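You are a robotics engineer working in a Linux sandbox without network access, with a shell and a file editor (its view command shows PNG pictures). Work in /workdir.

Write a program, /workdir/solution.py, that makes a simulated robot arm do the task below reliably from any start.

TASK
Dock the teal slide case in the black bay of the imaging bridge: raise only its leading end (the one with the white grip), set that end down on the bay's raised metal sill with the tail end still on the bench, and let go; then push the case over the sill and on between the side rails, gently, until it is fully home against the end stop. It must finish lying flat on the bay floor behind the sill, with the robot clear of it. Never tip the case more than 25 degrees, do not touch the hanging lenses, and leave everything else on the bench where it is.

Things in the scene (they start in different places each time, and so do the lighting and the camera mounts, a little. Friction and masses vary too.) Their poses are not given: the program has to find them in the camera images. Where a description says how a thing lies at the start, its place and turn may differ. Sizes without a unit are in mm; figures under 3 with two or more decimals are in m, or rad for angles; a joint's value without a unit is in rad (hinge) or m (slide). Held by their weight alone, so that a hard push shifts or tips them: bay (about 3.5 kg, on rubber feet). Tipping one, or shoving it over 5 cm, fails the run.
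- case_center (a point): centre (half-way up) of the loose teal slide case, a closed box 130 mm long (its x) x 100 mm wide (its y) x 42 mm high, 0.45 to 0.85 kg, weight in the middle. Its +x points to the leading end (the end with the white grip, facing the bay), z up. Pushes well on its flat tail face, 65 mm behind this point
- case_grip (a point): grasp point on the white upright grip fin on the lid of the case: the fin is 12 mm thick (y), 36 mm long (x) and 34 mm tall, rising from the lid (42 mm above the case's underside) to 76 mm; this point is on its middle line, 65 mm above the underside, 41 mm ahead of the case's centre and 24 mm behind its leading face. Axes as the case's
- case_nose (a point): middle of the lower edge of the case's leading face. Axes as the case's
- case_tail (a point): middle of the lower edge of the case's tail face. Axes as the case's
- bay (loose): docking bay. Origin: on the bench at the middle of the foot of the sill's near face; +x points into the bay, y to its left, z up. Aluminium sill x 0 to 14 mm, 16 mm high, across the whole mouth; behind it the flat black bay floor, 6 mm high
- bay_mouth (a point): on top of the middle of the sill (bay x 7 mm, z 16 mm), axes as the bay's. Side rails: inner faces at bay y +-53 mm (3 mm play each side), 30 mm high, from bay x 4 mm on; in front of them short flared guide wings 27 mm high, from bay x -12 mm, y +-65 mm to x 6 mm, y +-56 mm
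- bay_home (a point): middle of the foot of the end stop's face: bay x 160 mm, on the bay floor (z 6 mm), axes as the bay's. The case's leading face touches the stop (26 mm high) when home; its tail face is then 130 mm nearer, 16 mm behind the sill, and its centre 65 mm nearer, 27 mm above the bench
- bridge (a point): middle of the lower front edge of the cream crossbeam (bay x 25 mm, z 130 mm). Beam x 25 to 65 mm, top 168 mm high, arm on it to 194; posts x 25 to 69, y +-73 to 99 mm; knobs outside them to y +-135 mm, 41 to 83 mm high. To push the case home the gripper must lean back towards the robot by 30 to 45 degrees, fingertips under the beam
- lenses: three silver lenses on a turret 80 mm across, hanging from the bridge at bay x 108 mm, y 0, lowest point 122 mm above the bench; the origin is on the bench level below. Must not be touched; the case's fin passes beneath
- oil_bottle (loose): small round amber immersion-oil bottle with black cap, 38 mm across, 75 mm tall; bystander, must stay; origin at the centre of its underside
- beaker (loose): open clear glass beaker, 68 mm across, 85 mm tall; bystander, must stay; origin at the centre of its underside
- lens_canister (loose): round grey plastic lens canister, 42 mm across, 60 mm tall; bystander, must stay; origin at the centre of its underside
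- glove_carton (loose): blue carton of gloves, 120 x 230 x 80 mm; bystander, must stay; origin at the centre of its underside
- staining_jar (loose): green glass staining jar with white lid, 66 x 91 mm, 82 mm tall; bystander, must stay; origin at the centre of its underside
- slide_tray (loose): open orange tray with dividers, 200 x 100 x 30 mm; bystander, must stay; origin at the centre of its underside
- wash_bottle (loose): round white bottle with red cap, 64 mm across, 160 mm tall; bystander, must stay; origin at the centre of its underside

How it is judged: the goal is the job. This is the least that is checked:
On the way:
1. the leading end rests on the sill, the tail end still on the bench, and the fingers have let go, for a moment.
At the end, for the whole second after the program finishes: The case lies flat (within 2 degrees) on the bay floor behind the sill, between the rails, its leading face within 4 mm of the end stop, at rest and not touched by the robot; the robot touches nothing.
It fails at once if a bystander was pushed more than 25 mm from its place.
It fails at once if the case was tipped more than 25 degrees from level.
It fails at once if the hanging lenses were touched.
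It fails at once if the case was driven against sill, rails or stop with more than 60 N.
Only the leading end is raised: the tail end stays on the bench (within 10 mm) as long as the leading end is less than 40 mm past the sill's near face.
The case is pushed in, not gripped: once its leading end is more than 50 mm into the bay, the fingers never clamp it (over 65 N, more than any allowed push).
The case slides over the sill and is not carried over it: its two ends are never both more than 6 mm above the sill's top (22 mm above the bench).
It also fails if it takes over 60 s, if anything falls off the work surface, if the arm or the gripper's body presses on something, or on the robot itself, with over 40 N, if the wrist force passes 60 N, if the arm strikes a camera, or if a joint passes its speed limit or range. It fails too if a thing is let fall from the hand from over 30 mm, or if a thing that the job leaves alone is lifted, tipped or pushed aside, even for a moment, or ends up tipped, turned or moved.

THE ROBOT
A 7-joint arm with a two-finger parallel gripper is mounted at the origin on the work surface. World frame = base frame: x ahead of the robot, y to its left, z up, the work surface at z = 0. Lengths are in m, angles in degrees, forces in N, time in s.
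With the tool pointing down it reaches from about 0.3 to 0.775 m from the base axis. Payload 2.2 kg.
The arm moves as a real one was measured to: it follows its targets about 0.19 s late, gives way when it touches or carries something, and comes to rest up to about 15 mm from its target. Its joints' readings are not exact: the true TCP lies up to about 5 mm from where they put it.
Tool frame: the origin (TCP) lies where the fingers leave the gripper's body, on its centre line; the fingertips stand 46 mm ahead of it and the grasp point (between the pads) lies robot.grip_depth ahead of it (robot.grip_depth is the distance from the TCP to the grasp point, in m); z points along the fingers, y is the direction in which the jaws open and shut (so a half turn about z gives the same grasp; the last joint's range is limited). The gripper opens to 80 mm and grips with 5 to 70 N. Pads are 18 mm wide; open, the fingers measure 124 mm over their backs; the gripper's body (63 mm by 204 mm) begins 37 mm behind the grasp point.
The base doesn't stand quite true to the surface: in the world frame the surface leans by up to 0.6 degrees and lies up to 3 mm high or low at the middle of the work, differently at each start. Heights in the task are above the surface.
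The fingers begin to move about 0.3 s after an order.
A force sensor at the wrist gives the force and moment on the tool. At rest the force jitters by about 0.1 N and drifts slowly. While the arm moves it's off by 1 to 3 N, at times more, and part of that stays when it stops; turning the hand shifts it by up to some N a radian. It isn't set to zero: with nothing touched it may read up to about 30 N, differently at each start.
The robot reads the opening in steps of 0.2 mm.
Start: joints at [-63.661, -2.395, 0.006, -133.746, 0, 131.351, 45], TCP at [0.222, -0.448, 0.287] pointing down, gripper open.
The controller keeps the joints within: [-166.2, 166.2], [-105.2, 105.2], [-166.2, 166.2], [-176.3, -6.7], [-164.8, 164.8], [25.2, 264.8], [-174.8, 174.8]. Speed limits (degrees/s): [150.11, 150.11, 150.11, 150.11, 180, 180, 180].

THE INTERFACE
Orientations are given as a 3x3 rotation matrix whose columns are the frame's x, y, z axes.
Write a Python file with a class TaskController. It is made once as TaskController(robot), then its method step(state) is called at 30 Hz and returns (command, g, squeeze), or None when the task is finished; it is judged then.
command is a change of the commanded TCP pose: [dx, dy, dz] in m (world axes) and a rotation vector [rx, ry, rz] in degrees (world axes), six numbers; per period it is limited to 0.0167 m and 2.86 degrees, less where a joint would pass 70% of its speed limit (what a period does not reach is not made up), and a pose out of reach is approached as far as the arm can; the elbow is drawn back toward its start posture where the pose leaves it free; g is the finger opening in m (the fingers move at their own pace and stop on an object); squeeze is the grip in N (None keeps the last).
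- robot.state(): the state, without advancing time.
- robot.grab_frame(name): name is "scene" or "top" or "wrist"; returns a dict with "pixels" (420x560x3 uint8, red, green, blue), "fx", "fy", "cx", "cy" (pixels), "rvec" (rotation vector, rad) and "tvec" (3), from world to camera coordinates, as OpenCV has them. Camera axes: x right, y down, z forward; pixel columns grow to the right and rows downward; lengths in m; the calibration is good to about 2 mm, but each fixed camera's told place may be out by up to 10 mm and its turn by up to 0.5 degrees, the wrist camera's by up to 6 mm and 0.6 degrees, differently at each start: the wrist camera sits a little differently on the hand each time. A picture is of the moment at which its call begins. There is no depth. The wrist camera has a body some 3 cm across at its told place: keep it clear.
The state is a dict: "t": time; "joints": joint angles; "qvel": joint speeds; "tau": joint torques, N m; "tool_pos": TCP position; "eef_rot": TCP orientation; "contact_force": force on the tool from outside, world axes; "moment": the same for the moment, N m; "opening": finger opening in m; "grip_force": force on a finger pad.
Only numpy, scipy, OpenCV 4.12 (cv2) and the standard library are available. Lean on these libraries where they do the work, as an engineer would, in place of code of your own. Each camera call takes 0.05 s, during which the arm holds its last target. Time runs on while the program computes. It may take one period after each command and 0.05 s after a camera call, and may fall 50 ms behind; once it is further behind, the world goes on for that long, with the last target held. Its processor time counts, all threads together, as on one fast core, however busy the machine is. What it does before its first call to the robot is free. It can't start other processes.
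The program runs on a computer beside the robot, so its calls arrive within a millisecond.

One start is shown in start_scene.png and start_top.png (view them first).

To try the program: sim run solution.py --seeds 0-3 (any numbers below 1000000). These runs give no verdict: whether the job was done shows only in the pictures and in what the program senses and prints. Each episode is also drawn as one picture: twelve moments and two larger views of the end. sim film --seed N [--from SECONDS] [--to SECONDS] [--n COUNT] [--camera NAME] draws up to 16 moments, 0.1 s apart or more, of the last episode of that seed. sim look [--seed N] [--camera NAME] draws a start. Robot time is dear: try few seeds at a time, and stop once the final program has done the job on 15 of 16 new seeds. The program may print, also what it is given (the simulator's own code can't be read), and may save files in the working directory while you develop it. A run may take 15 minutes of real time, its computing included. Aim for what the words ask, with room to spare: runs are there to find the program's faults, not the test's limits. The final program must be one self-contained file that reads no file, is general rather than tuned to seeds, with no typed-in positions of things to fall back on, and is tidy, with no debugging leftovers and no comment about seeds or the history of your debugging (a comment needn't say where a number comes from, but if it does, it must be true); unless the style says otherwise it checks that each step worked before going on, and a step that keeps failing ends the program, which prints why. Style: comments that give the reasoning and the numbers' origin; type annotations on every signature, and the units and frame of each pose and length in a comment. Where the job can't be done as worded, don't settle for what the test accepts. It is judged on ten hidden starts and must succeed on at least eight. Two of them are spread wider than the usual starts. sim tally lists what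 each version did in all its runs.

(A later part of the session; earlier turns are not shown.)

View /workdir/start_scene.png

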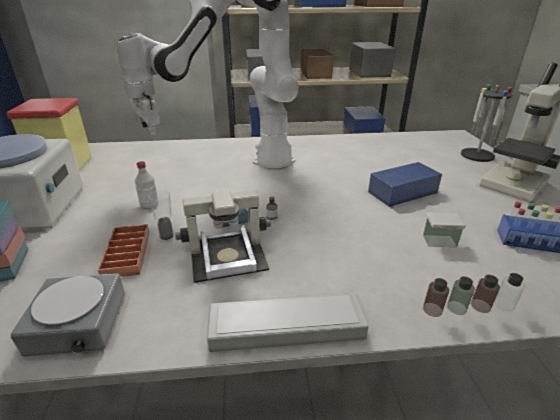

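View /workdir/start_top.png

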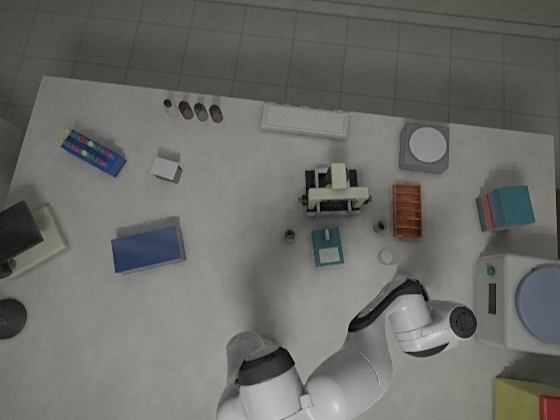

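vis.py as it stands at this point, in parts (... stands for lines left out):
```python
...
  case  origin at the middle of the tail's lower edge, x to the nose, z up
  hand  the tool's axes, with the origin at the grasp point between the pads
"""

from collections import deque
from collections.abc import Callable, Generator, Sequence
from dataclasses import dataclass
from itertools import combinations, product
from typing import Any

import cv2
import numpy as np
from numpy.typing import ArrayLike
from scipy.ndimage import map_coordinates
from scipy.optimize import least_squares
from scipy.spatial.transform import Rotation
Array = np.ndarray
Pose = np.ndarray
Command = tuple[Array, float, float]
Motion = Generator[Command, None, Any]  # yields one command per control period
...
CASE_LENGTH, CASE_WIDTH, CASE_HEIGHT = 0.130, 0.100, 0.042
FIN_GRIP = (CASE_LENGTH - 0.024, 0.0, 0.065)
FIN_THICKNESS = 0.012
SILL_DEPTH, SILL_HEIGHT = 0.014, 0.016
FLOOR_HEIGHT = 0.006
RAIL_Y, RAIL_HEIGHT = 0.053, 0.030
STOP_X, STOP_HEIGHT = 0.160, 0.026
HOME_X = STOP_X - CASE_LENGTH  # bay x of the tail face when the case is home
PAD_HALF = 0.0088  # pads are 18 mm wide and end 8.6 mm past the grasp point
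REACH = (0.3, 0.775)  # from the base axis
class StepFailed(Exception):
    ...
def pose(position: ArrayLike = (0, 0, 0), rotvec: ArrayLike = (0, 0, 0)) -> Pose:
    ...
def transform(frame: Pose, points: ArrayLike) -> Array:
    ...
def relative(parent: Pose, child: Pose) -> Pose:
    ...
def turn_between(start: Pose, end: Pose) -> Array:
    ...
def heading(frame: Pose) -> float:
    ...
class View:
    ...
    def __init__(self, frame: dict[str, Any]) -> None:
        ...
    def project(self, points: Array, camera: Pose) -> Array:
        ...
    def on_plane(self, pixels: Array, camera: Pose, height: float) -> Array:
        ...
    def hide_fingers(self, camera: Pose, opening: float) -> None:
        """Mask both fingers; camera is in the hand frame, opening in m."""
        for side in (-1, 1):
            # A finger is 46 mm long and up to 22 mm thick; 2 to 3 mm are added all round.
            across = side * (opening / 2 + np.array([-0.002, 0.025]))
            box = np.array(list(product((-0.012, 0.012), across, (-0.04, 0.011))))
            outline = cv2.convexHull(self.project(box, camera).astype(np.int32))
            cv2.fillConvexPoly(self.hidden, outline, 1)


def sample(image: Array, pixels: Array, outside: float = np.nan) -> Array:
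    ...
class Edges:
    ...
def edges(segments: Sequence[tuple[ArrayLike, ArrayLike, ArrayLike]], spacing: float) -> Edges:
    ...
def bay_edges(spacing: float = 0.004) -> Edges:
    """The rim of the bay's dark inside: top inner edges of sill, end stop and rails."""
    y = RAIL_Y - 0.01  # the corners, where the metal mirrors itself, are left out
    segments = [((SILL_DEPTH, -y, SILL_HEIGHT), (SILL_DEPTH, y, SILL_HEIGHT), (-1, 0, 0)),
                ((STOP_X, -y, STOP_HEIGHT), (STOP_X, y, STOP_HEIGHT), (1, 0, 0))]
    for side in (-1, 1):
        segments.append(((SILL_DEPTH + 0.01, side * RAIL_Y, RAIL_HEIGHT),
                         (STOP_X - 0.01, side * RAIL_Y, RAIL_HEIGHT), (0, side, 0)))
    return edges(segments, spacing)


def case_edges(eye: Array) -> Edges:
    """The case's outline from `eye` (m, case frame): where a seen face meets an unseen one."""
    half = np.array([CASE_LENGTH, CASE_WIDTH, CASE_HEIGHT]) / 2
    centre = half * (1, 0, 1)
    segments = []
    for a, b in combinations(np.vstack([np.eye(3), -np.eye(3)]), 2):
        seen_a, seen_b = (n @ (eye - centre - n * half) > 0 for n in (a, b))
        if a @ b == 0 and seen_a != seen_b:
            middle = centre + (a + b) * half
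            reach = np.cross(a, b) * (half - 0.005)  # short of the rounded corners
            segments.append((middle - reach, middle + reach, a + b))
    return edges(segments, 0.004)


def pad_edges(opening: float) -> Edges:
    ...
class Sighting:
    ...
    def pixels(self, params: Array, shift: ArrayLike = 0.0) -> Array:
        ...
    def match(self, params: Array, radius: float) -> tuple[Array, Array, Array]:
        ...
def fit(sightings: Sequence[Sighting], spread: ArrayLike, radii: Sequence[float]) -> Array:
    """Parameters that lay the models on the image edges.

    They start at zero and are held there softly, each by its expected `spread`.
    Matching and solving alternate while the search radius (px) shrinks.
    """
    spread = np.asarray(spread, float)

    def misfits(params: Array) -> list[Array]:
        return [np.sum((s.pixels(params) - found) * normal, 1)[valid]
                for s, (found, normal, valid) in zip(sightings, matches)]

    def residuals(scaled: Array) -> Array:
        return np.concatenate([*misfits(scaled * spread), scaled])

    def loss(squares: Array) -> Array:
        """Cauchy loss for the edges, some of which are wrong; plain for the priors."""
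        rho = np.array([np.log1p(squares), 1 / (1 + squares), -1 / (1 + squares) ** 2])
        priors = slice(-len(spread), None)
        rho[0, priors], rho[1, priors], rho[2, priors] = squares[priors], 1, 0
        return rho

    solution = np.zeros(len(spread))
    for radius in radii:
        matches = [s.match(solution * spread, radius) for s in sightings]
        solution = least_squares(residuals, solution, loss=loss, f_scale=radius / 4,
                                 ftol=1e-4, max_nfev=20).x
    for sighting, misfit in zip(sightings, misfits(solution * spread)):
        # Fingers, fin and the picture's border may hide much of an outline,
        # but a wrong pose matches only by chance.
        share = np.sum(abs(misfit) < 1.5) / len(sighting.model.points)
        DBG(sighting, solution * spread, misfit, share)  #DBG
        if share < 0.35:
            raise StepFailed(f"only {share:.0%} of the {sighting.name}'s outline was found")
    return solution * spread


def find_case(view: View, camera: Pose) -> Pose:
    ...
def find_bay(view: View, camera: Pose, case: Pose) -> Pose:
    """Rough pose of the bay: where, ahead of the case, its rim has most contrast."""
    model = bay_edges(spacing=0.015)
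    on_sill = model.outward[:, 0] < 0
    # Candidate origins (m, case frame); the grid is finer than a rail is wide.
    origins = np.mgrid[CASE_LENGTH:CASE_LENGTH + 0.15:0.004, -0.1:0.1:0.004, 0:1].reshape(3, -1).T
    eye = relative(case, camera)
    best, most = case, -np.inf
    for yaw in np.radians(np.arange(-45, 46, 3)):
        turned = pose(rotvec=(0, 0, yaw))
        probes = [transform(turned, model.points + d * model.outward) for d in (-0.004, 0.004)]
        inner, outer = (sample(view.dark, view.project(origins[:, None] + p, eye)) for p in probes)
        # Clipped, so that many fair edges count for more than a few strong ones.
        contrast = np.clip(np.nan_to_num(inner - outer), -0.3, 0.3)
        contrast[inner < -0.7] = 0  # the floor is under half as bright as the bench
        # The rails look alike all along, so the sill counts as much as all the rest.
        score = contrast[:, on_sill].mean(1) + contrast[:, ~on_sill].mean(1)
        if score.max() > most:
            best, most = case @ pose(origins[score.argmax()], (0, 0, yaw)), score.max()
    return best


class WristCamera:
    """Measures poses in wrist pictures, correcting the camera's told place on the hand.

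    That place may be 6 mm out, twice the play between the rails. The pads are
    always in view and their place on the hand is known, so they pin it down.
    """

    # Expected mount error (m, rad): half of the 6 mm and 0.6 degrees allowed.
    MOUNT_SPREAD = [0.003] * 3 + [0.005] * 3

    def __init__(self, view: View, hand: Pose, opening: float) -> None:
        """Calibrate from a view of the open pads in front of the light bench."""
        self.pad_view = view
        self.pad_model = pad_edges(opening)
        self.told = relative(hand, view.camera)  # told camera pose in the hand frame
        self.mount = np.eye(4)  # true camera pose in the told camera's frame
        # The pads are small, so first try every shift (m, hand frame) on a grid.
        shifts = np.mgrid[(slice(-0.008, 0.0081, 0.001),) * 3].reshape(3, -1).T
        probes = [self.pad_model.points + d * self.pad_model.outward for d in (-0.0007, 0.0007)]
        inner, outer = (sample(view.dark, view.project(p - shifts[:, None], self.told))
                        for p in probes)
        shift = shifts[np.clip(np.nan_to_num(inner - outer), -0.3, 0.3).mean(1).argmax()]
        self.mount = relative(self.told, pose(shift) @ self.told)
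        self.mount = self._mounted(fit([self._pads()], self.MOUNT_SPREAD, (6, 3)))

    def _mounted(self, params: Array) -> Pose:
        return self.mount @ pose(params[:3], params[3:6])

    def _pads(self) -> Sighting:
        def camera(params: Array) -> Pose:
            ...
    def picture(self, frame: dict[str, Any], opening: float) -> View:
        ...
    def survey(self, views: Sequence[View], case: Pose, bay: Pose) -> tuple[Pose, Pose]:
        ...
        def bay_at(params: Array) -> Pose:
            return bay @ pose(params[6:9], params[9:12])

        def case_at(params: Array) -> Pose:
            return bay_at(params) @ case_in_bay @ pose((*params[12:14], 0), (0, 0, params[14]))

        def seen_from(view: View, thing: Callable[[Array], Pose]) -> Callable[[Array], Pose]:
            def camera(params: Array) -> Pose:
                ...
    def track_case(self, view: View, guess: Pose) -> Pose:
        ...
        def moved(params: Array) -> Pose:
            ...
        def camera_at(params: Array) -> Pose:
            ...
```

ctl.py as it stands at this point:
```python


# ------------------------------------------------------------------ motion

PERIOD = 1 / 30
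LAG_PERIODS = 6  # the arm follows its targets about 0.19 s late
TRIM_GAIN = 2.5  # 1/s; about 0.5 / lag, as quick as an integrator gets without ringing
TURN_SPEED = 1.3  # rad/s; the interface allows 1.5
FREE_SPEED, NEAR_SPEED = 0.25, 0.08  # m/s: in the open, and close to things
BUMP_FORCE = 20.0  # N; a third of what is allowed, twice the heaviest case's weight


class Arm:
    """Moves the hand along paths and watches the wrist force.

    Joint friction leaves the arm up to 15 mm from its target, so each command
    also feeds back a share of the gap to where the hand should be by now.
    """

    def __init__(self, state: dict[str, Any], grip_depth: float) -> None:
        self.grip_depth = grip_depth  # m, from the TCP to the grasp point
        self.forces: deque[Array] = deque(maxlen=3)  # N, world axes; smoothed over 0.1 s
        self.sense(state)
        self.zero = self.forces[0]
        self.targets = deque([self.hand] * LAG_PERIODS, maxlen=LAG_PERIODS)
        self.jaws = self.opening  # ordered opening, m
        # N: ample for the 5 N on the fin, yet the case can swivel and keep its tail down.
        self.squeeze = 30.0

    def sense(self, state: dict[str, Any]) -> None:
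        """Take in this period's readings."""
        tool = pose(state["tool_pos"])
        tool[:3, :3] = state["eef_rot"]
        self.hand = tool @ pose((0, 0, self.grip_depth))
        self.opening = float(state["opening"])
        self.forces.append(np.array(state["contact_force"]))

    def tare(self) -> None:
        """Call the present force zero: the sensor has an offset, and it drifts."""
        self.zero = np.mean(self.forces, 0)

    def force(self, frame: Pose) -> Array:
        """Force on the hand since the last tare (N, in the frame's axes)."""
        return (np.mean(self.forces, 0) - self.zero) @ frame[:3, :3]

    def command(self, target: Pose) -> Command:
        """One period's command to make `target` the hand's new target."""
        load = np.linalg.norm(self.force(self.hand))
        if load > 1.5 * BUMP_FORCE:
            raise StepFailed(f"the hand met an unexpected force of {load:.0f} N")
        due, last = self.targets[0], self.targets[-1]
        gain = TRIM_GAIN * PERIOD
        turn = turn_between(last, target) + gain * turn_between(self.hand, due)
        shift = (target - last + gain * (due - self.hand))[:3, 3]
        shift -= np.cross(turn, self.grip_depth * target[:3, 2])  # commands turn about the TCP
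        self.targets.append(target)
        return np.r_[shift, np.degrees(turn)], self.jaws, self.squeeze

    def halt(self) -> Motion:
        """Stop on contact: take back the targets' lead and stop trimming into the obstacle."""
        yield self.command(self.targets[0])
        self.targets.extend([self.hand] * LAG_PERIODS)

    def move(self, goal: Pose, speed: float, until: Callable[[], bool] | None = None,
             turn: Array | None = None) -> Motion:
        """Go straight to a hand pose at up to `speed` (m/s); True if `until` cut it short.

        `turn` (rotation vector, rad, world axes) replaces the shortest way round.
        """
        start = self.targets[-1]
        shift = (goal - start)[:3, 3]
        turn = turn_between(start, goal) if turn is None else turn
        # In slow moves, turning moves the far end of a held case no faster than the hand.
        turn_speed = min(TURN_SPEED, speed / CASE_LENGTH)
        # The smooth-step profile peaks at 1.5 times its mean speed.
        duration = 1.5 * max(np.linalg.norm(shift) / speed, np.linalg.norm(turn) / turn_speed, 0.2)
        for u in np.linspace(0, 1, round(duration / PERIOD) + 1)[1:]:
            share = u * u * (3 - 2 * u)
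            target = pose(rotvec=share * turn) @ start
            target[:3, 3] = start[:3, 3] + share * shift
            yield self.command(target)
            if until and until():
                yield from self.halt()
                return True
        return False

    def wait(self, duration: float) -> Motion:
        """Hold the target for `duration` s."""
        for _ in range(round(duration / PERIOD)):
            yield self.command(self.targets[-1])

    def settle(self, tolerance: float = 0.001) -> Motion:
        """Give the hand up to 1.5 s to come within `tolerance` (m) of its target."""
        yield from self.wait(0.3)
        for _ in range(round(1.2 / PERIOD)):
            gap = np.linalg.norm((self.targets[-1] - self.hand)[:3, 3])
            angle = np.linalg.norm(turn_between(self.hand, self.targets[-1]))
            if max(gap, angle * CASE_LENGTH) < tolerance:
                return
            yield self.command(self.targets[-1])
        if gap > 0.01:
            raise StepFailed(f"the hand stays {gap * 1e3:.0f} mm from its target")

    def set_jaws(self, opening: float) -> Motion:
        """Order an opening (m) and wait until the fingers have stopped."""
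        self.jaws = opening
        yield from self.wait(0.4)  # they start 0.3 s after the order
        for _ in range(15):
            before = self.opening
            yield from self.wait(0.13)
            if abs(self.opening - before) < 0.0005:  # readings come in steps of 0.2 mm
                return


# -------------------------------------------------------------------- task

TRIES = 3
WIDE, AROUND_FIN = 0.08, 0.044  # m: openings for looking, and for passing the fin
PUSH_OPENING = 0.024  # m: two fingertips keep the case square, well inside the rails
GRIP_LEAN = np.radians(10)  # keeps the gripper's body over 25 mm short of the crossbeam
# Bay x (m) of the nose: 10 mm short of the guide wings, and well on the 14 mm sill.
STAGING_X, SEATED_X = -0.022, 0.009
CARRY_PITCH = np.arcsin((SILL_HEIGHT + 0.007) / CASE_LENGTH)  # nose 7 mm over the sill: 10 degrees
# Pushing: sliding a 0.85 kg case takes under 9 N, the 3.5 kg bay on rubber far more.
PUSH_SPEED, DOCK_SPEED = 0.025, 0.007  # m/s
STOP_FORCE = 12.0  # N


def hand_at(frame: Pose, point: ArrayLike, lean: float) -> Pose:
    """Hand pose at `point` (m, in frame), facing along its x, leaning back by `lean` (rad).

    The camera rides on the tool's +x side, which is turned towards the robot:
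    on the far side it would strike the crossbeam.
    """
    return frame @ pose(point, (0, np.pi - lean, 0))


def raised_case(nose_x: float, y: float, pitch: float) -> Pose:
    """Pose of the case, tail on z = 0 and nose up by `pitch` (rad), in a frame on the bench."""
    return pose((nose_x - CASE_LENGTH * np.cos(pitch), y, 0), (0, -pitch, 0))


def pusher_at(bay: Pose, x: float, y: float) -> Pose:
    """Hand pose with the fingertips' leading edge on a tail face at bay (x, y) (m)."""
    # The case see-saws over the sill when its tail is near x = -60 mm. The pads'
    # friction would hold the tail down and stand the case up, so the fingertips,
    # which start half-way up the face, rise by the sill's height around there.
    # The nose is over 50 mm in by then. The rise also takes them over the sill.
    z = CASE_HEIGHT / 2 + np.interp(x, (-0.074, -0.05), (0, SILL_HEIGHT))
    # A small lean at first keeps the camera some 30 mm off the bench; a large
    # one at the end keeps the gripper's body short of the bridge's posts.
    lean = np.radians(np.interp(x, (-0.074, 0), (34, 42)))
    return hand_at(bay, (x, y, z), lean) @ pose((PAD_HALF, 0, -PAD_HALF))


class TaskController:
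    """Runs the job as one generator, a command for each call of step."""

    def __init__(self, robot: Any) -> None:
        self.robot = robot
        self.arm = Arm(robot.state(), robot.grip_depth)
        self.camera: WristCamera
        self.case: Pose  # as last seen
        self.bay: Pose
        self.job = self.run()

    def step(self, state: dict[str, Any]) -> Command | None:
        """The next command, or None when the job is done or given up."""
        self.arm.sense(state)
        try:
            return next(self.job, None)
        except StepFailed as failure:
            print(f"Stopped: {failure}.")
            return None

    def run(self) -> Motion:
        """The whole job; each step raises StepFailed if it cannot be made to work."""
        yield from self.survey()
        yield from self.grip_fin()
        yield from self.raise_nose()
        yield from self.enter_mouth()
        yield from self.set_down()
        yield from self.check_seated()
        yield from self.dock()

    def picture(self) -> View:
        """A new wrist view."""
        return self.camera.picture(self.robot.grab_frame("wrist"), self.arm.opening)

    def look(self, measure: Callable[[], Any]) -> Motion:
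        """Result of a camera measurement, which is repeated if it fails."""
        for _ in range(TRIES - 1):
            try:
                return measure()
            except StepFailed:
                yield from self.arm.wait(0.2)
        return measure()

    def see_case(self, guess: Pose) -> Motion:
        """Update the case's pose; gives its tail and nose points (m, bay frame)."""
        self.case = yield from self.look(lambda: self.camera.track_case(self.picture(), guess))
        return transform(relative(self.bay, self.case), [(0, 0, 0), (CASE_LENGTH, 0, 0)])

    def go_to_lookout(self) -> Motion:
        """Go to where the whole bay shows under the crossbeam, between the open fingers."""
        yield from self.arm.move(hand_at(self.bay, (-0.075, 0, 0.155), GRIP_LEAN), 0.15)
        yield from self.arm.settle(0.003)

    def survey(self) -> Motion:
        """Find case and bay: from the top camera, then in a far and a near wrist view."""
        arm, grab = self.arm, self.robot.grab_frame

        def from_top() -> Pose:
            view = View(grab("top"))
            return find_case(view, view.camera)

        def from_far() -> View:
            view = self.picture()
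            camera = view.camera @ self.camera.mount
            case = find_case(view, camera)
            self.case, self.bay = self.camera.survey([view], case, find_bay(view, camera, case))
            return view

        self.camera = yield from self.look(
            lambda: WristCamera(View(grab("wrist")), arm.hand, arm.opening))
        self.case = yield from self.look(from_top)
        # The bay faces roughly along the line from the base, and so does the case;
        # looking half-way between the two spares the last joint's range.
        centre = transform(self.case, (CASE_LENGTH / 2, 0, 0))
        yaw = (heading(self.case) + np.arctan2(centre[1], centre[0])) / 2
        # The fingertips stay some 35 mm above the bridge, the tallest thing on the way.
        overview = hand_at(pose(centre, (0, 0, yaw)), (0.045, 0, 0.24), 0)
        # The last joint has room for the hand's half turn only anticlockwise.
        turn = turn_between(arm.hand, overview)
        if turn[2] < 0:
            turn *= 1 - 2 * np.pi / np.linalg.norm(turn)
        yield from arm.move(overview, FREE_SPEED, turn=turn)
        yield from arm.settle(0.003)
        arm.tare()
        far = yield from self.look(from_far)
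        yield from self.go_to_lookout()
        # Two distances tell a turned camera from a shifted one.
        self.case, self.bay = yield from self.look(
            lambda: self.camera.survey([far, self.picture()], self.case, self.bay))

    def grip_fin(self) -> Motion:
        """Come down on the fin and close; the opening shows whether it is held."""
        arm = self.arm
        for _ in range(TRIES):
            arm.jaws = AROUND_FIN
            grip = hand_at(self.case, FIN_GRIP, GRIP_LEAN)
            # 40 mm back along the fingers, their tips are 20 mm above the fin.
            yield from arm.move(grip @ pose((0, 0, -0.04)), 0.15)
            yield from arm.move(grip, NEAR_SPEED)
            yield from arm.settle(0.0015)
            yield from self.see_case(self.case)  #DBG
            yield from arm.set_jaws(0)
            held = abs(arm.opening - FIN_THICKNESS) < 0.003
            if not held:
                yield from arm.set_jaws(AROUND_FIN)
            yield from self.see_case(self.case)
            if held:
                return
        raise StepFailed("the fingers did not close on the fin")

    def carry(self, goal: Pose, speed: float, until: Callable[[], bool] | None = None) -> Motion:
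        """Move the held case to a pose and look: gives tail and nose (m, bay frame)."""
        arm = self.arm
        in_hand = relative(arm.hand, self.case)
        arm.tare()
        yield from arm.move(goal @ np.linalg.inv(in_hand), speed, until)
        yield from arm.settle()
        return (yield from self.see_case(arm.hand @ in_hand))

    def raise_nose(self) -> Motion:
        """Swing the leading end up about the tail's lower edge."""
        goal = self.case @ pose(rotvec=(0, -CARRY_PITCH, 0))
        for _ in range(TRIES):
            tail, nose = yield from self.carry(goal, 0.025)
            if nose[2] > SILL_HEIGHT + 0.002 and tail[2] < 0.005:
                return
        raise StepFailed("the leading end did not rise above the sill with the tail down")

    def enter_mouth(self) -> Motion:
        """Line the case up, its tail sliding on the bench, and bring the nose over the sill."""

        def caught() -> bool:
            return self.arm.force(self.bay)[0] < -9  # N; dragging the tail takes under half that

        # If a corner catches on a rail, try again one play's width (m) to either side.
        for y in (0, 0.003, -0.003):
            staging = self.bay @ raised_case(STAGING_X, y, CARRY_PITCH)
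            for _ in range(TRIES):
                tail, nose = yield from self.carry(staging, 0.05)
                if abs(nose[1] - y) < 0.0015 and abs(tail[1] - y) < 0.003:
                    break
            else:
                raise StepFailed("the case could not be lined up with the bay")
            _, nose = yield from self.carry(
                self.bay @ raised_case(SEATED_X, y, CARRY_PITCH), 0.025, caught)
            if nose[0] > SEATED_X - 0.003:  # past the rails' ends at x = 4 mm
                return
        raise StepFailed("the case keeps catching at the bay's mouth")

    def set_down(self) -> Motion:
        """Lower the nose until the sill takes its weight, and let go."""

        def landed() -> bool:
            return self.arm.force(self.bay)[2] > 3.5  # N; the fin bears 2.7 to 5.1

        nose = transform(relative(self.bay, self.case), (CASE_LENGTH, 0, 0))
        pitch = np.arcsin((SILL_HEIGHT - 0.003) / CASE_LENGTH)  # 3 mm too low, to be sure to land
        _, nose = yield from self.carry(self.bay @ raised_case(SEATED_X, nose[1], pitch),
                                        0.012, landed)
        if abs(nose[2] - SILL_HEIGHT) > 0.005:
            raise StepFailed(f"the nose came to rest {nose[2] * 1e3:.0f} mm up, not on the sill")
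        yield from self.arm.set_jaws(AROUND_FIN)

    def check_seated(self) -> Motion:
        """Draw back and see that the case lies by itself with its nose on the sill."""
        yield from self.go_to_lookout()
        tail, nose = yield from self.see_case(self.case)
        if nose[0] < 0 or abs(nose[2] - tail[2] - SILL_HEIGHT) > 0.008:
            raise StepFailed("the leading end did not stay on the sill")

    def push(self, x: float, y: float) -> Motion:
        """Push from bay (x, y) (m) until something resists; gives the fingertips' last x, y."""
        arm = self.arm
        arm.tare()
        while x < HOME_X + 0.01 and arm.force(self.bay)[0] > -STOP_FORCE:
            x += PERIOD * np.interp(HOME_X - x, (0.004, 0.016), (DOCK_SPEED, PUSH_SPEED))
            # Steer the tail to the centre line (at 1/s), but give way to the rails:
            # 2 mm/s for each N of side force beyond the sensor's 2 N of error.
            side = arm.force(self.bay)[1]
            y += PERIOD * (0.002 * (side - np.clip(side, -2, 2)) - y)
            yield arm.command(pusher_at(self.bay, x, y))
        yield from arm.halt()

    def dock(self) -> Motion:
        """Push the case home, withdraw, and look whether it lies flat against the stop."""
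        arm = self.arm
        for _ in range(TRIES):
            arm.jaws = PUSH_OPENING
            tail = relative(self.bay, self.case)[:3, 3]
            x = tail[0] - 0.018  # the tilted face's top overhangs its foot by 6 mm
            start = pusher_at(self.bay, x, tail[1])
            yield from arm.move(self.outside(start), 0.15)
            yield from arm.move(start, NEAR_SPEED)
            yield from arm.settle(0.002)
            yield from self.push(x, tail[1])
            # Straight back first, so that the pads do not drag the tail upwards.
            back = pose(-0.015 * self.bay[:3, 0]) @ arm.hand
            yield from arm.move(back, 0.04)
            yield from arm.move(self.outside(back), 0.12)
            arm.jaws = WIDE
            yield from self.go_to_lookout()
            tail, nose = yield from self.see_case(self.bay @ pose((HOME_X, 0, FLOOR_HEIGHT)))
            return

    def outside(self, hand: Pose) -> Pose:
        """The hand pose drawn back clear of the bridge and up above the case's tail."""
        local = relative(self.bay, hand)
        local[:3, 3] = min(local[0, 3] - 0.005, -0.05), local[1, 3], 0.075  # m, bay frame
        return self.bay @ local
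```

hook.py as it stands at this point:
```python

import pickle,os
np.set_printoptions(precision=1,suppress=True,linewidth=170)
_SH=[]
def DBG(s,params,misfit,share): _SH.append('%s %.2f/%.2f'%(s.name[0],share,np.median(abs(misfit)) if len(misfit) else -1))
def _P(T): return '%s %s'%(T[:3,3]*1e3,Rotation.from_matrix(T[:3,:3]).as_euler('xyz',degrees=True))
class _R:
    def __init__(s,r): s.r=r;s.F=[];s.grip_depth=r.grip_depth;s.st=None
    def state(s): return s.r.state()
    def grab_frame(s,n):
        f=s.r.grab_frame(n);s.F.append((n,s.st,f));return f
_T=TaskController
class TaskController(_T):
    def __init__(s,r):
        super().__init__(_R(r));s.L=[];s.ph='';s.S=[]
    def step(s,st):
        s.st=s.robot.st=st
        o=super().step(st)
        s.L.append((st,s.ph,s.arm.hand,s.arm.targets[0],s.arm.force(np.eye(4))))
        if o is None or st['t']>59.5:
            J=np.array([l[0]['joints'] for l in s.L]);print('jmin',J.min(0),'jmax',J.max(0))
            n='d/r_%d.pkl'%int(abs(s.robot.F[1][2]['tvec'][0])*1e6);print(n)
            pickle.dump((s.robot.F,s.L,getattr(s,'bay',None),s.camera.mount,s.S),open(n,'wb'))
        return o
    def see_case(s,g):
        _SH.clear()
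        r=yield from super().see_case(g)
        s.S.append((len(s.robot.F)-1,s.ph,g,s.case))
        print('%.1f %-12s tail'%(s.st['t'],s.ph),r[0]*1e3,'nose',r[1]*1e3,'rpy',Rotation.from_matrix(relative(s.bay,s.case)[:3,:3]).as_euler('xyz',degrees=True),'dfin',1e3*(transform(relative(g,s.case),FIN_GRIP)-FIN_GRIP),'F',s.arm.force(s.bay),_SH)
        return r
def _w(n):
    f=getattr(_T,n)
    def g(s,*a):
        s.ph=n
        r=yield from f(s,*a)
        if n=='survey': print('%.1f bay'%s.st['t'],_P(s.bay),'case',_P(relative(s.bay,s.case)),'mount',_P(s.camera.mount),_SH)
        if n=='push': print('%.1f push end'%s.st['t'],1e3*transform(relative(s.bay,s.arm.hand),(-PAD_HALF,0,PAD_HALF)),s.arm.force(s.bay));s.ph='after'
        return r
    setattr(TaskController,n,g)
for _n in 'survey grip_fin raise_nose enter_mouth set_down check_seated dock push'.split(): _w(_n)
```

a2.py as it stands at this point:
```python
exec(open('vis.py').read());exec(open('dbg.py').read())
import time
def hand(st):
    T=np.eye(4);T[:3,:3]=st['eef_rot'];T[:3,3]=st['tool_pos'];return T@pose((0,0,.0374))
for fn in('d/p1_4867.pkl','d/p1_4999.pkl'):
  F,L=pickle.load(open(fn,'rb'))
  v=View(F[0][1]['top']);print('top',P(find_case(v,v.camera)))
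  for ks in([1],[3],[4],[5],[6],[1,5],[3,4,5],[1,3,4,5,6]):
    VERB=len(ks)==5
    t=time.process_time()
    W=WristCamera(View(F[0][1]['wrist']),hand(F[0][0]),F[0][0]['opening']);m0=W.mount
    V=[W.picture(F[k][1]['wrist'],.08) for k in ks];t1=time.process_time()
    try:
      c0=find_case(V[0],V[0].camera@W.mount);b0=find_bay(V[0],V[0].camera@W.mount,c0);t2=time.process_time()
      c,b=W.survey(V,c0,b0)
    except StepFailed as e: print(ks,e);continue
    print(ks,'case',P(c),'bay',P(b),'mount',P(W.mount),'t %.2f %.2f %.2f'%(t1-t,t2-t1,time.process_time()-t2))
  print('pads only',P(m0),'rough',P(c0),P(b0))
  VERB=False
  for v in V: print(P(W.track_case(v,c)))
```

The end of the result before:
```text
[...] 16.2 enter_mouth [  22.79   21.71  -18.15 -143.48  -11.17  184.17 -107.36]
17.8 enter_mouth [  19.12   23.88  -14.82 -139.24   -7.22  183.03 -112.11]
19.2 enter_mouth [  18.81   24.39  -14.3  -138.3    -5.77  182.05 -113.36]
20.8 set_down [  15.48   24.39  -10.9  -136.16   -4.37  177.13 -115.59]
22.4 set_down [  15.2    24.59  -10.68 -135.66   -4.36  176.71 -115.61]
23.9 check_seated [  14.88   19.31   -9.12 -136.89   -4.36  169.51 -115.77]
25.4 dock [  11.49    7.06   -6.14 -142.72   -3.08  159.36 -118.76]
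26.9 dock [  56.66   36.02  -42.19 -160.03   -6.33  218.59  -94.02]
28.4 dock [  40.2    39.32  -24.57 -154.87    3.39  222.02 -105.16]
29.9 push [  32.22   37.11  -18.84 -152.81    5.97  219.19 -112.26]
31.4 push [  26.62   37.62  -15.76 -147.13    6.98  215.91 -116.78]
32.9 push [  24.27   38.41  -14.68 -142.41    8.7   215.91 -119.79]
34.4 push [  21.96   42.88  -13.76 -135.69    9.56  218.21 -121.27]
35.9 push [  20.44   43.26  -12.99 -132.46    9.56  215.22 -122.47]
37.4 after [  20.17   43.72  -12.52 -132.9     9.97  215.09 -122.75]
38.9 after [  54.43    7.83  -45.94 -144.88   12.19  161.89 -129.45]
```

```bash
cd /workdir; cat > ed.py <<'E'
def edit(fn,*pairs):
    s=open(fn).read()
    for a,b in pairs:
        if isinstance(a,tuple):
            i=s.index(a[0]);j=s.index(a[1],i) if a[1] else len(s);s=s[:i]+b+s[j:]
        else:
            assert s.count(a)==1,(s.count(a),a);s=s.replace(a,b)
    open(fn,'w').write(s)
E
python3 - <<'E'
from ed import edit
edit('vis.py',
(('    def residuals(scaled','    for sighting, misfit in'),'''    def residuals(scaled: Array) -> Array:
        return np.r_[weights * np.concatenate(misfits(scaled * spread)), scaled]

    solution = np.zeros(len(spread))
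    for radius in radii:
        matches = [s.match(solution * spread, radius) for s in sightings]
        # Some matches are wrong: Cauchy weights, narrowed in turn, let them fade.
        for scale in (radius, radius / 3, radius / 4):
            weights = 1 / np.hypot(1, np.concatenate(misfits(solution * spread)) / scale)
            solution = least_squares(residuals, solution, method="lm", ftol=1e-2).x
'''),
(('        for side in (-1, 1):\n            # A finger','            outline = cv2.convexHull'),'''        # A finger's profile as (thickness, z) in m, with about 2 mm added all round.
        profile = ((-0.002, 0.011), (0.015, 0.011), (0.025, -0.04), (-0.002, -0.04))
        for side in (-1, 1):
            box = np.array([(x, side * (opening / 2 + thickness), z)
                            for x in (-0.012, 0.012) for thickness, z in profile])
'''),
('combinations, product','combinations'),
(('    # Expected mount error','    def __init__(self, view'),'''    # Expected errors: shift (m) and turn (rad) half of the 6 mm and 0.6 degrees allowed,
    # then the image centre (twice) and the focal length, as shares of the focal length.
    MOUNT_SPREAD = [0.003] * 3 + [0.005] * 3 + [0.015, 0.015, 0.005]

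'''),
("# true camera pose in the told camera's frame","# from true to told camera coordinates"),
('''        return self.mount @ pose(params[:3], params[3:6])
''','''        lens = np.eye(4)
        lens[:3, 2] += params[6:9]  # errors in the intrinsics shear and stretch the z axis
        return self.mount @ pose(params[:3], params[3:6]) @ lens
'''),
('pose(params[6:9], params[9:12])','pose(params[9:12], params[12:15])'),
('pose((*params[12:14], 0), (0, 0, params[14]))','pose((*params[15:17], 0), (0, 0, params[17]))'),
)
edit('ctl.py',
('LAG_PERIODS = 6  # the arm follows its targets about 0.19 s late','LAG_PERIODS = 7  # the arm\'s 0.19 s of lag, and one period until the next reading'),
('''        # N: ample for the 5 N on the fin, yet the case can swivel and keep its tail down.
        self.squeeze = 30.0
''','''        self.squeeze = 30.0  # N: firm enough to steer the case by its fin
'''),
('''CARRY_PITCH = np.arcsin((SILL_HEIGHT + 0.007) / CASE_LENGTH)  # nose 7 mm over the sill: 10 degrees
''','''CARRY_HEIGHT = SILL_HEIGHT + 0.007  # m, of the nose: the case tips by 10 degrees
'''),
(('# Pushing: sliding','\n\ndef hand_at'),'''PUSH_SPEED, DOCK_SPEED = 0.025, 0.007  # m/s: on the way, and for the last 10 mm
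# N: more than it takes to slide the heaviest case (8.3 N of weight) up the sill,
# less than half the weight of the bay on its rubber feet.
JAM_FORCE = 15.0
STOP_FORCE = 5.0  # N on top of the sliding friction; the sensor errs by up to 3 N
'''),
(('def raised_case','\n\ndef pusher_at'),'''def raised_case(x: float, y: float, z: float) -> Pose:
    """Pose of the case, in a frame on the bench, with its nose at (x, y, z) (m) and tail down."""
    sink = 0.001  # m; aiming this low makes the tail rest on the bench instead of hovering
    pitch = np.arcsin((z + sink) / CASE_LENGTH)
    return pose((x, y, z), (0, -pitch, 0)) @ pose((-CASE_LENGTH, 0, 0))
'''),
('''GRIP_LEAN = np.radians(10)  # keeps the gripper's body over 25 mm short of the crossbeam
''','''# With the case's own tilt, this keeps the gripper's body over 20 mm short of the crossbeam.
# Much more would straighten the wrist, and near that singularity the arm tracks badly.
GRIP_LEAN = np.radians(4)
'''),
('''        yield from self.arm.move(hand_at(self.bay, (-0.075, 0, 0.155), GRIP_LEAN), 0.15)
''','''        yield from self.arm.move(hand_at(self.bay, (-0.075, 0, 0.155), np.radians(10)), NEAR_SPEED)
'''),
('FREE_SPEED, NEAR_SPEED = 0.25, 0.08  # m/s: in the open, and close to things','FREE_SPEED, NEAR_SPEED, FINE_SPEED = 0.25, 0.11, 0.05  # m/s: in the open, near things, closing in'),
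('''(0, 0, -0.04)), 0.15)
            yield from arm.move(grip, NEAR_SPEED)''','''(0, 0, -0.04)), NEAR_SPEED)
            yield from arm.move(grip, FINE_SPEED)'''),
('''        yield from arm.move(goal @ np.linalg.inv(in_hand), speed, until)
        yield from arm.settle()
''','''        yield from arm.move(goal @ np.linalg.inv(in_hand), speed, until)
        yield from arm.settle(0.0015)
'''),
('tolerance: float = 0.001','tolerance: float'),
('self.case @ pose(rotvec=(0, -CARRY_PITCH, 0))','self.case @ raised_case(CASE_LENGTH, 0, CARRY_HEIGHT)'),
('STAGING_X, y, CARRY_PITCH','STAGING_X, y, CARRY_HEIGHT'),('SEATED_X, y, CARRY_PITCH','SEATED_X, y, CARRY_HEIGHT'),
('carry(staging, 0.05)','carry(staging, FINE_SPEED)'),
(('    def set_down','    def check_seated'),'''    def set_down(self) -> Motion:
        """Lower the nose until the sill takes its weight, and let go."""
        arm = self.arm

        def landed() -> bool:
            return arm.force(self.bay)[2] > 2.5  # N; the nose's share of the weight is 2.7 to 5.1

        y = transform(relative(self.bay, self.case), (CASE_LENGTH, 0, 0))[1]
        goal = self.bay @ raised_case(SEATED_X, y, SILL_HEIGHT - 0.003)  # too low: it must land
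        arm.tare()
        if not (yield from arm.move(goal @ relative(self.case, arm.hand), 0.01, landed)):
            yield from arm.wait(LAG_PERIODS * PERIOD)
            # Trimming on against the sill would drop the hand on the lid as it lets go.
            yield from arm.halt()
        yield from arm.set_jaws(AROUND_FIN)

'''),
(('    def push(self','    def outside'),'''    def push(self, x: float, y: float) -> Motion:
        """Push the tail on from bay (x, y) (m); True if the end stop was felt."""
        arm = self.arm
        # The second leg is tared while the case slides, so only the stop's force counts.
        for end, speed, limit in ((HOME_X - 0.01, PUSH_SPEED, JAM_FORCE),
                                  (HOME_X + 0.012, DOCK_SPEED, STOP_FORCE)):
            arm.tare()
            while x < end:
                ahead, side, _ = arm.force(self.bay)
                if ahead < -limit:
                    yield from arm.halt()
                    tips = transform(relative(self.bay, arm.hand), PUSH_EDGE)
                    return tips[0] > HOME_X - 0.005  # the hand's place is known to 5 mm
                x += PERIOD * speed
                # Steer the tail to the centre line (at 1/s), but give way to the rails:
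                # 2 mm/s for each N of side force beyond 2 N, which may be sensor error.
                y += PERIOD * (0.002 * (side - np.clip(side, -2, 2)) - y)
                yield arm.command(pusher_at(self.bay, x, y))
        return False

    def dock(self) -> Motion:
        """Get behind the case and push it home; if it sticks, ease off and push again."""
        arm = self.arm
        arm.jaws = PUSH_OPENING
        x, y, _ = relative(self.bay, self.case)[:3, 3]
        x -= 0.018  # m; the tilted tail face's top overhangs its foot by 6 mm
        yield from arm.move(self.outside(pusher_at(self.bay, x, y)), NEAR_SPEED)
        yield from arm.settle(0.004)
        for _ in range(TRIES):
            yield from arm.move(pusher_at(self.bay, x, y), FINE_SPEED)
            yield from arm.settle(0.003)
            if (yield from self.push(x, y)):
                return
            x, y, _ = transform(relative(self.bay, arm.hand), PUSH_EDGE) - (0.01, 0, 0)
        yield from self.withdraw()
        raise StepFailed("the case could not be pushed as far as the end stop")

    def withdraw(self) -> Motion:
        """Take the fingers off the tail and out from under the bridge."""
        # The hand sags as the load comes off, so it backs away on a slope to clear the sill.
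        back = pose(self.bay[:3, :3] @ (-0.015, 0, 0.006)) @ self.arm.hand
        yield from self.arm.move(back, PUSH_SPEED)
        yield from self.arm.move(self.outside(back), NEAR_SPEED)

    def check_home(self) -> Motion:
        """See that the case lies flat on the floor at the far end of the bay."""
        self.arm.jaws = WIDE
        yield from self.go_to_lookout()
        tail, nose = yield from self.see_case(self.bay @ pose((HOME_X, 0, FLOOR_HEIGHT)))
        # A tail left on the sill would be 10 mm high and the nose 16 mm short.
        if abs(tail[2] - nose[2]) > 0.006 or nose[0] < STOP_X - 0.006:
            raise StepFailed("the case does not lie flat against the end stop")

'''),
('''        yield from self.dock()
''','''        yield from self.dock()
        yield from self.withdraw()
        yield from self.check_home()
        print("The case is docked.")
'''),
('@ pose((PAD_HALF, 0, -PAD_HALF))','@ pose(-PUSH_EDGE)'),
('''well inside the rails
''','''well inside the rails
PUSH_EDGE = np.array([-PAD_HALF, 0, PAD_HALF])  # m, hand frame: the fingertips' leading edge
'''),
)
edit('hook.py',("_P(s.camera.mount)","s.camera.mount[:3,3]*1e3"),("'d/r_%d.pkl'","'d/r_%d.pkl'"))
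edit('a2.py',("P(W.mount)","W.mount[:3,3]*1e3"),("P(m0)","m0[:3,3]*1e3"))
E
OMP_NUM_THREADS=1 python3 a2.py | grep -E '^\[[0-9, ]+\]|rough'
cat vis.py ctl.py hook.py > dev.py; sim run dev.py --seeds 0-3
```

```text
[1] case [415.71  58.84   2.59] [-0.08  0.86  5.  ] bay [602.74  88.52  -0.26] [-0.03  0.86  8.44] mount [ 1.36 -5.54  1.57] t 0.09 0.23 0.09
[3] case [401.86  60.28  -5.29] [-0.28 -1.08  5.69] bay [582.18  93.44  -1.92] [-0.33 -1.06  8.56] mount [-1.28  4.24 -0.6 ] t 0.07 0.24 0.10
[4] case [409.68  58.94  -1.44] [-0.03 -0.22  4.94] bay [593.42  88.03  -0.73] [-0.04 -0.22  8.5 ] mount [ 1.72 -1.33  0.09] t 0.06 0.23 0.09
[5] case [404.64  58.4   -2.73] [ 0.02 -0.36  4.91] bay [585.74  86.77  -1.58] [-0.   -0.36  8.31] mount [3.52 3.21 0.46] t 0.06 0.22 0.09
[6] case [409.78  60.55  -0.77] [ 0.16 -0.29  5.34] bay [594.82  90.91   0.2 ] [ 0.14 -0.3   8.54] mount [ 1.84 -2.1  -0.25] t 0.06 0.22 0.09
[1, 5] case [408.98  60.14  -0.32] [ 0.08 -0.11  5.42] bay [592.96  91.1    0.06] [ 0.08 -0.11  8.89] mount [ 0.25 -1.38  0.44] t 0.06 0.23 0.15
[3, 4, 5] case [407.03  59.84  -2.09] [-0.18 -1.01  5.68] bay [588.46  91.88   1.11] [-0.24 -1.    8.91] mount [-1.    0.73  0.02] t 0.07 0.22 0.22
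[1, 3, 4, 5, 6] case [409.45  60.31  -0.61] [ 0.33 -0.21  5.8 ] bay [593.41  92.75   0.15] [ 0.31 -0.23  9.22] mount [-1.04 -1.49  0.6 ] t 0.07 0.22 0.35
pads only [ 2.37 -2.29  0.36] rough [410.54  57.7    0.  ] [0.   0.   4.98] [594.8   85.79   0.  ] [0.   0.   7.98]
[1] case [409.27  94.69  -1.19] [  0.03  -0.29 -26.16] bay [578.56  31.96  -0.28] [-0.06 -0.28 -9.48] mount [-1.92 -3.72 -2.1 ] t 0.09 0.22 0.09
[3] case [409.5   94.66   0.03] [ -0.11  -0.18 -26.18] bay [579.04  30.33   0.57] [-0.16 -0.14 -9.32] mount [-1.13 -4.42 -1.89] t 0.07 0.25 0.09
[4] case [409.24  95.24  -1.65] [  0.15  -0.19 -26.17] bay [577.93  32.34  -1.  ] [ 0.09 -0.23 -9.45] mount [-1.49 -3.04 -1.98] t 0.07 0.23 0.09
[5] case [406.26  98.23  -2.58] [  0.16  -0.84 -26.67] bay [572.37  35.31   0.07] [-0.09 -0.85 -9.93] mount [-2.71  0.38 -2.76] t 0.07 0.22 0.09
[6] case [408.5   98.66  -0.57] [  0.24  -0.11 -26.55] bay [577.26  35.13  -0.16] [ 0.19 -0.17 -9.23] mount [-1.78 -2.36 -2.02] t 0.06 0.21 0.09
[1, 5] case [407.94  98.07   0.17] [  0.36  -0.41 -25.81] bay [577.1   37.21   1.55] [ 0.23 -0.49 -8.85] mount [-4.68 -3.19 -2.14] t 0.07 0.22 0.15
[3, 4, 5] case [408.13  96.67   0.04] [  0.51  -0.14 -25.36] bay [577.62  36.04   0.65] [ 0.45 -0.29 -8.48] mount [-4.8  -3.15 -1.45] t 0.07 0.24 0.19
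[1, 3, 4, 5, 6] only 26% of the bay's outline was found
pads only [-2.05 -3.74 -1.65] rough [409.33  95.47   0.  ] [  0.     0.   -26.17] [577.9   34.92   0.  ] [  0.     0.   -11.17]
seed 0: ran (42.57 s, 0.45 s of it while the program computed)
  peaks (forces smoothed over 0.04 s; joint_speed as a share of its limit): {'wrist_N': 10.02, 'joint_speed': 0.68}
  printed:
    7.3 bay [586.2  24.7   4. ] [ -0.3  -0.  -10.4] case [-173.1   19.3    0. ] [0.  0.  8.3] mount [-6.  -3.6  0.4] ['g 0.67/0.11', 'g 0.67/0.00', 'c 0.97/0.21', 'b 0.65/0.39', 'g 0.67/0.14', 'c 0.97/0.25', 'b 0.59/0.47', 'c 0.87/0.29', 'b 0.75/0.50']
    9.8 grip_fin     tail [-173.2   18.7   -0.7] nose [-44.7  37.8  -0.6] rpy [ 0.4 -0.   8.5] dfin [-0.3 -0.9 -0.6] F [ 0.2 -0.5  0.1] ['c 0.55/0.21']
    10.7 grip_fin     tail [-173.3   19.5   -0.7] nose [-44.8  39.4  -0.7] rpy [ 0.8 -0.   8.8] dfin [ 0.1  1.  -0.1] F [-0.2 -0.9  1.1] ['c 0.61/0.18']
    13.7 raise_nose   tail [-165.6   21.4    3.4] nose [-38.3  39.3  23.1] rpy [ 0.3 -8.7  8. ] dfin [10.2  0.1 -0.1] F [ 0.1  0.7 -7.2] ['c 0.54/0.20']
    16.3 enter_mouth  tail [-160.7    2.3   -0.4] nose [-32.7   1.2  22.2] rpy [  0.5 -10.   -0.5] dfin [-10.6  -0.1  -0. ] F [ 0.1 -0.5  5.4] ['c 0.58/0.22']
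    19.2 enter_mouth  tail [-120.2    0.2    0.2] nose [ 8.1  0.2 21.2] rpy [ 0.3 -9.3  0. ] dfin [ 0.3 -0.2  0. ] F [-0.4  0.2 -1.9] ['c 0.56/0.18']
    24.3 check_seated tail [-112.5   -0.3    0.5] nose [16.5  1.7 16.5] rpy [-0.2 -7.1  0.9] dfin [10.1  1.5 -5.1] F [0.7 0.1 2.7] ['c 0.73/0.33']
    37.7 push end [28.9  0.4 38. ] [-5.5 -0.4  5.6]
    41.2 after        tail [30.   2.3  6.6] nose [160.    3.    5.5] rpy [1.7 0.5 0.3] dfin [ 0.5  1.  -0.3] F [ 1.7  0.  -0.6] ['c 0.83/0.37']
    The case is docked.
    jmin [ -63.7  -15.4  -60.  -161.   -50.8  131.1 -133.2] jmax [  68.7   43.3   10.2 -126.5   21.4  220.2   45. ]
    d/r_27313.pkl
seed 1: ran (39.88 s, 0.36 s of it while the program computed)
  peaks (forces smoothed over 0.04 s; joint_speed as a share of its limit): {'wrist_N': 8.07, 'joint_speed': 0.47}
  printed:
    7.2 bay [593.1  91.7   0.5] [ 0.1 -0.3  9.1] case [-186.5   -1.8    0. ] [ 0.   0.  -3.5] mount [-0.3 -1.8  0.3] ['g 0.67/0.04', 'g 0.67/0.02', 'c 0.96/0.22', 'b 0.73/0.20', 'g 0.67/0.06', 'c 0.96/0.27', 'b 0.70/0.33', 'c 0.74/0.25', 'b 0.76/0.38']
    9.6 grip_fin     tail [-186.1   -3.3    1.1] nose [-56.4 -11.1  -0.5] rpy [ 0.2  0.7 -3.5] dfin [ 1.2 -1.6 -0.2] F [-0.   0.  -0.2] ['c 0.55/0.16']
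    10.4 grip_fin     tail [-186.2   -2.9    1.1] nose [-56.4  -9.2  -0.5] rpy [ 0.5  0.7 -2.8] dfin [-0.1  1.3 -0. ] F [-0.1 -0.   0.2] ['c 0.60/0.18']
    13.0 raise_nose   tail [-187.7   -2.5    2.7] nose [-59.3  -9.2  21.5] rpy [ 0.6 -8.3 -3. ] dfin [0.1 0.1 0. ] F [-0.1  0.  -4.9] ['c 0.60/0.20']
    15.6 enter_mouth  tail [-148.8    0.1    1.1] nose [-20.9   0.3  24.1] rpy [  0.2 -10.2   0.1] dfin [-0.6 -0.   0.2] F [ 0.2 -0.5  4.7] ['c 0.59/0.21']
    17.9 enter_mouth  tail [-120.4   -0.2    1. ] nose [ 8.1  0.2 20.5] rpy [ 0.9 -8.6  0.1] dfin [ 0.8 -0.6 -0.2] F [-0.8  0.7 -1.2] ['c 0.59/0.30']
    22.9 check_seated tail [-114.2    1.3   -1.6] nose [14.   2.6 20. ] rpy [-0.1 -9.5  0.6] dfin [ 4.7  3.3 -1.8] F [ 0.9 -0.2  1.1] ['c 0.71/0.66']
    34.9 push end [30.4  0.5 37.4] [-5.4  0.3  4. ]
    38.5 after        tail [26.8  1.9 10. ] nose [156.7   1.    5.3] rpy [-0.1  2.1 -0.4] dfin [-0.9  1.3  0.1] F [1.2 0.1 0.9] ['c 0.81/0.50']
    The case is docked.
    jmin [ -63.7  -17.6   -3.3 -159.9   -2.2  131.3 -139.2] jmax [  12.2   43.6    8.4 -128.6    4.2  224.8   45. ]
    d/r_1593.pkl
seed 2: ran (39.78 s, 0.57 s of it while the program computed)
  peaks (forces smoothed over 0.04 s; joint_speed as a share of its limit): {'wrist_N': 9.92, 'joint_speed': 0.67}
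  printed:
    7.1 bay [579.8  36.9   0.5] [ 0.4  0.1 -8.8] case [-177.9   34.3   -0. ] [  0.    0.  -16.8] mount [-4.5 -3.9 -1.4] ['g 0.67/0.20', 'g 0.67/0.16', 'c 0.96/0.20', 'b 0.85/0.24', 'g 0.67/0.20', 'c 0.96/0.26', 'b 0.85/0.38', 'c 0.86/0.21', 'b 0.67/0.96']
    9.5 grip_fin     tail [-178.4   32.4   -0.5] nose [-54.   -5.4  -0.4] rpy [ -1.   -0.  -16.9] dfin [ 0.1 -1.  -0.5] F [-0.1  0.1  0.1] ['c 0.72/0.21']
    10.3 grip_fin     tail [-176.8   33.5   -0.7] nose [-51.8  -2.3  -1. ] rpy [  0.5   0.1 -16. ] dfin [ 1.3  1.5 -0.4] F [-0.2 -0.3 -0.6] ['c 0.60/0.19']
    13.3 raise_nose   tail [-178.4   34.8    2.2] nose [-55.1  -1.8  20.6] rpy [  0.8  -8.1 -16.5] dfin [ 0.6 -0.1 -0.3] F [ 0.   0.5 -5.8] ['c 0.59/0.23']
    14.8 enter_mouth  tail [-150.     0.3    0.1] nose [-22.1  -0.3  23.4] rpy [  0.8 -10.3  -0.3] dfin [-0.2 -0.4  0.3] F [-0.2  0.1  2.8] ['c 0.59/0.33']
    17.0 enter_mouth  tail [-119.     0.2    0.5] nose [ 9.1 -0.4 22.8] rpy [ 0.7 -9.9 -0.3] dfin [ 0.3 -0.4  0. ] F [-0.7  0.   2.8] ['c 0.59/0.28']
    21.4 check_seated tail [-115.     0.9   -3. ] nose [12.8  2.2 20.8] rpy [  0.2 -10.5   0.6] dfin [ 2.5  2.6 -2.9] F [1.1 0.  0.7] ['c 0.78/0.90']
    34.8 push end [27.8  0.3 37.8] [-5.4 -0.2  5.2]
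    38.4 after        tail [27.6  2.3  9.9] nose [157.5   3.5   7.7] rpy [1.5 1.  0.5] dfin [-1.3  1.6  2.1] F [1.8 0.  0.4] ['c 0.84/0.41']
    The case is docked.
    jmin [ -63.7  -16.   -55.  -162.1  -41.1  131.3 -132.8] jmax [  65.5   43.2    9.7 -130.3   19.5  222.3   45. ]
    d/r_9349.pkl
seed 3: ran (41.64 s, 0.42 s of it while the program computed)
  peaks (forces smoothed over 0.04 s; joint_speed as a share of its limit): {'wrist_N': 7.93, 'joint_speed': 0.59}
  printed:
    7.0 bay [576.1 -52.1   0.7] [-0.3 -1.6  0.4] case [-188.8    6.6    0. ] [  0.    0.  -12.4] mount [-4.   2.   1.7] ['g 0.67/0.07', 'g 0.67/0.04', 'c 0.96/0.12', 'b 0.80/0.94', 'g 0.67/0.15', 'c 0.96/0.24', 'b 0.75/1.04', 'c 0.75/0.34', 'b 0.81/0.84']
    9.3 grip_fin     tail [-186.6    5.7    1.5] nose [-59.6 -21.7  -2.3] rpy [  1.2   1.6 -12.2] dfin [ 4.2 -1.4 -1.6] F [-0.5  0.1  0.3] ['c 0.53/0.19']
    10.2 grip_fin     tail [-186.6    6.6    1.4] nose [-59.5 -20.5  -2.1] rpy [  1.2   1.5 -12. ] dfin [-0.4  1.3  0.1] F [-0.5  0.1  0. ] ['c 0.56/0.21']
    12.7 raise_nose   tail [-188.5    6.8    3.5] nose [-62.6 -21.   19.7] rpy [  1.1  -7.1 -12.5] dfin [-0.  -0.1 -0.1] F [ 0.2  0.1 -5.6] ['c 0.58/0.21']
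    15.4 enter_mouth  tail [-149.8   -0.6    1.3] nose [-22.    0.1  24.9] rpy [  0.2 -10.5   0.3] dfin [-1.4  0.   0.6] F [ 0.2 -1.1  6.7] ['c 0.51/0.32']
    18.9 enter_mouth  tail [-121.7   -0.7    1.7] nose [ 7.   0.  19.5] rpy [ 0.1 -7.9  0.3] dfin [ 0.3 -0.1 -0.2] F [-0.2  1.1 -5. ] ['c 0.52/0.27']
    23.9 check_seated tail [-116.1   -0.6   -0.2] nose [12.9  1.4 16.2] rpy [-1.  -7.3  0.9] dfin [ 6.   2.3 -3.8] F [0.1 0.3 4.3] ['c 0.70/0.38']
    36.6 push end [34.9 -1.  37.3] [-5.5 -0.4  4.7]
    40.3 after        tail [32.9 -1.9  1.7] nose [162.8  -0.4  -2.6] rpy [0.7 1.9 0.7] dfin [ 5.  -1.4 -7.9] F [0.7 0.2 0.8] ['c 0.88/0.30']
    The case is docked.
    jmin [ -63.7  -11.    -5.2 -163.3  -10.8  131.3 -160.3] jmax [  -2.7   43.4   32.1 -131.9   20.5  229.8   45. ]
    d/r_29683.pkl
seed 0 drawn, picture: /workdir/pics/film_8_0.png
seed 1 drawn, picture: /workdir/pics/film_8_1.png
seed 2 drawn, picture: /workdir/pics/film_8_2.png
seed 3 drawn, picture: /workdir/pics/film_8_3.png
4 run
```

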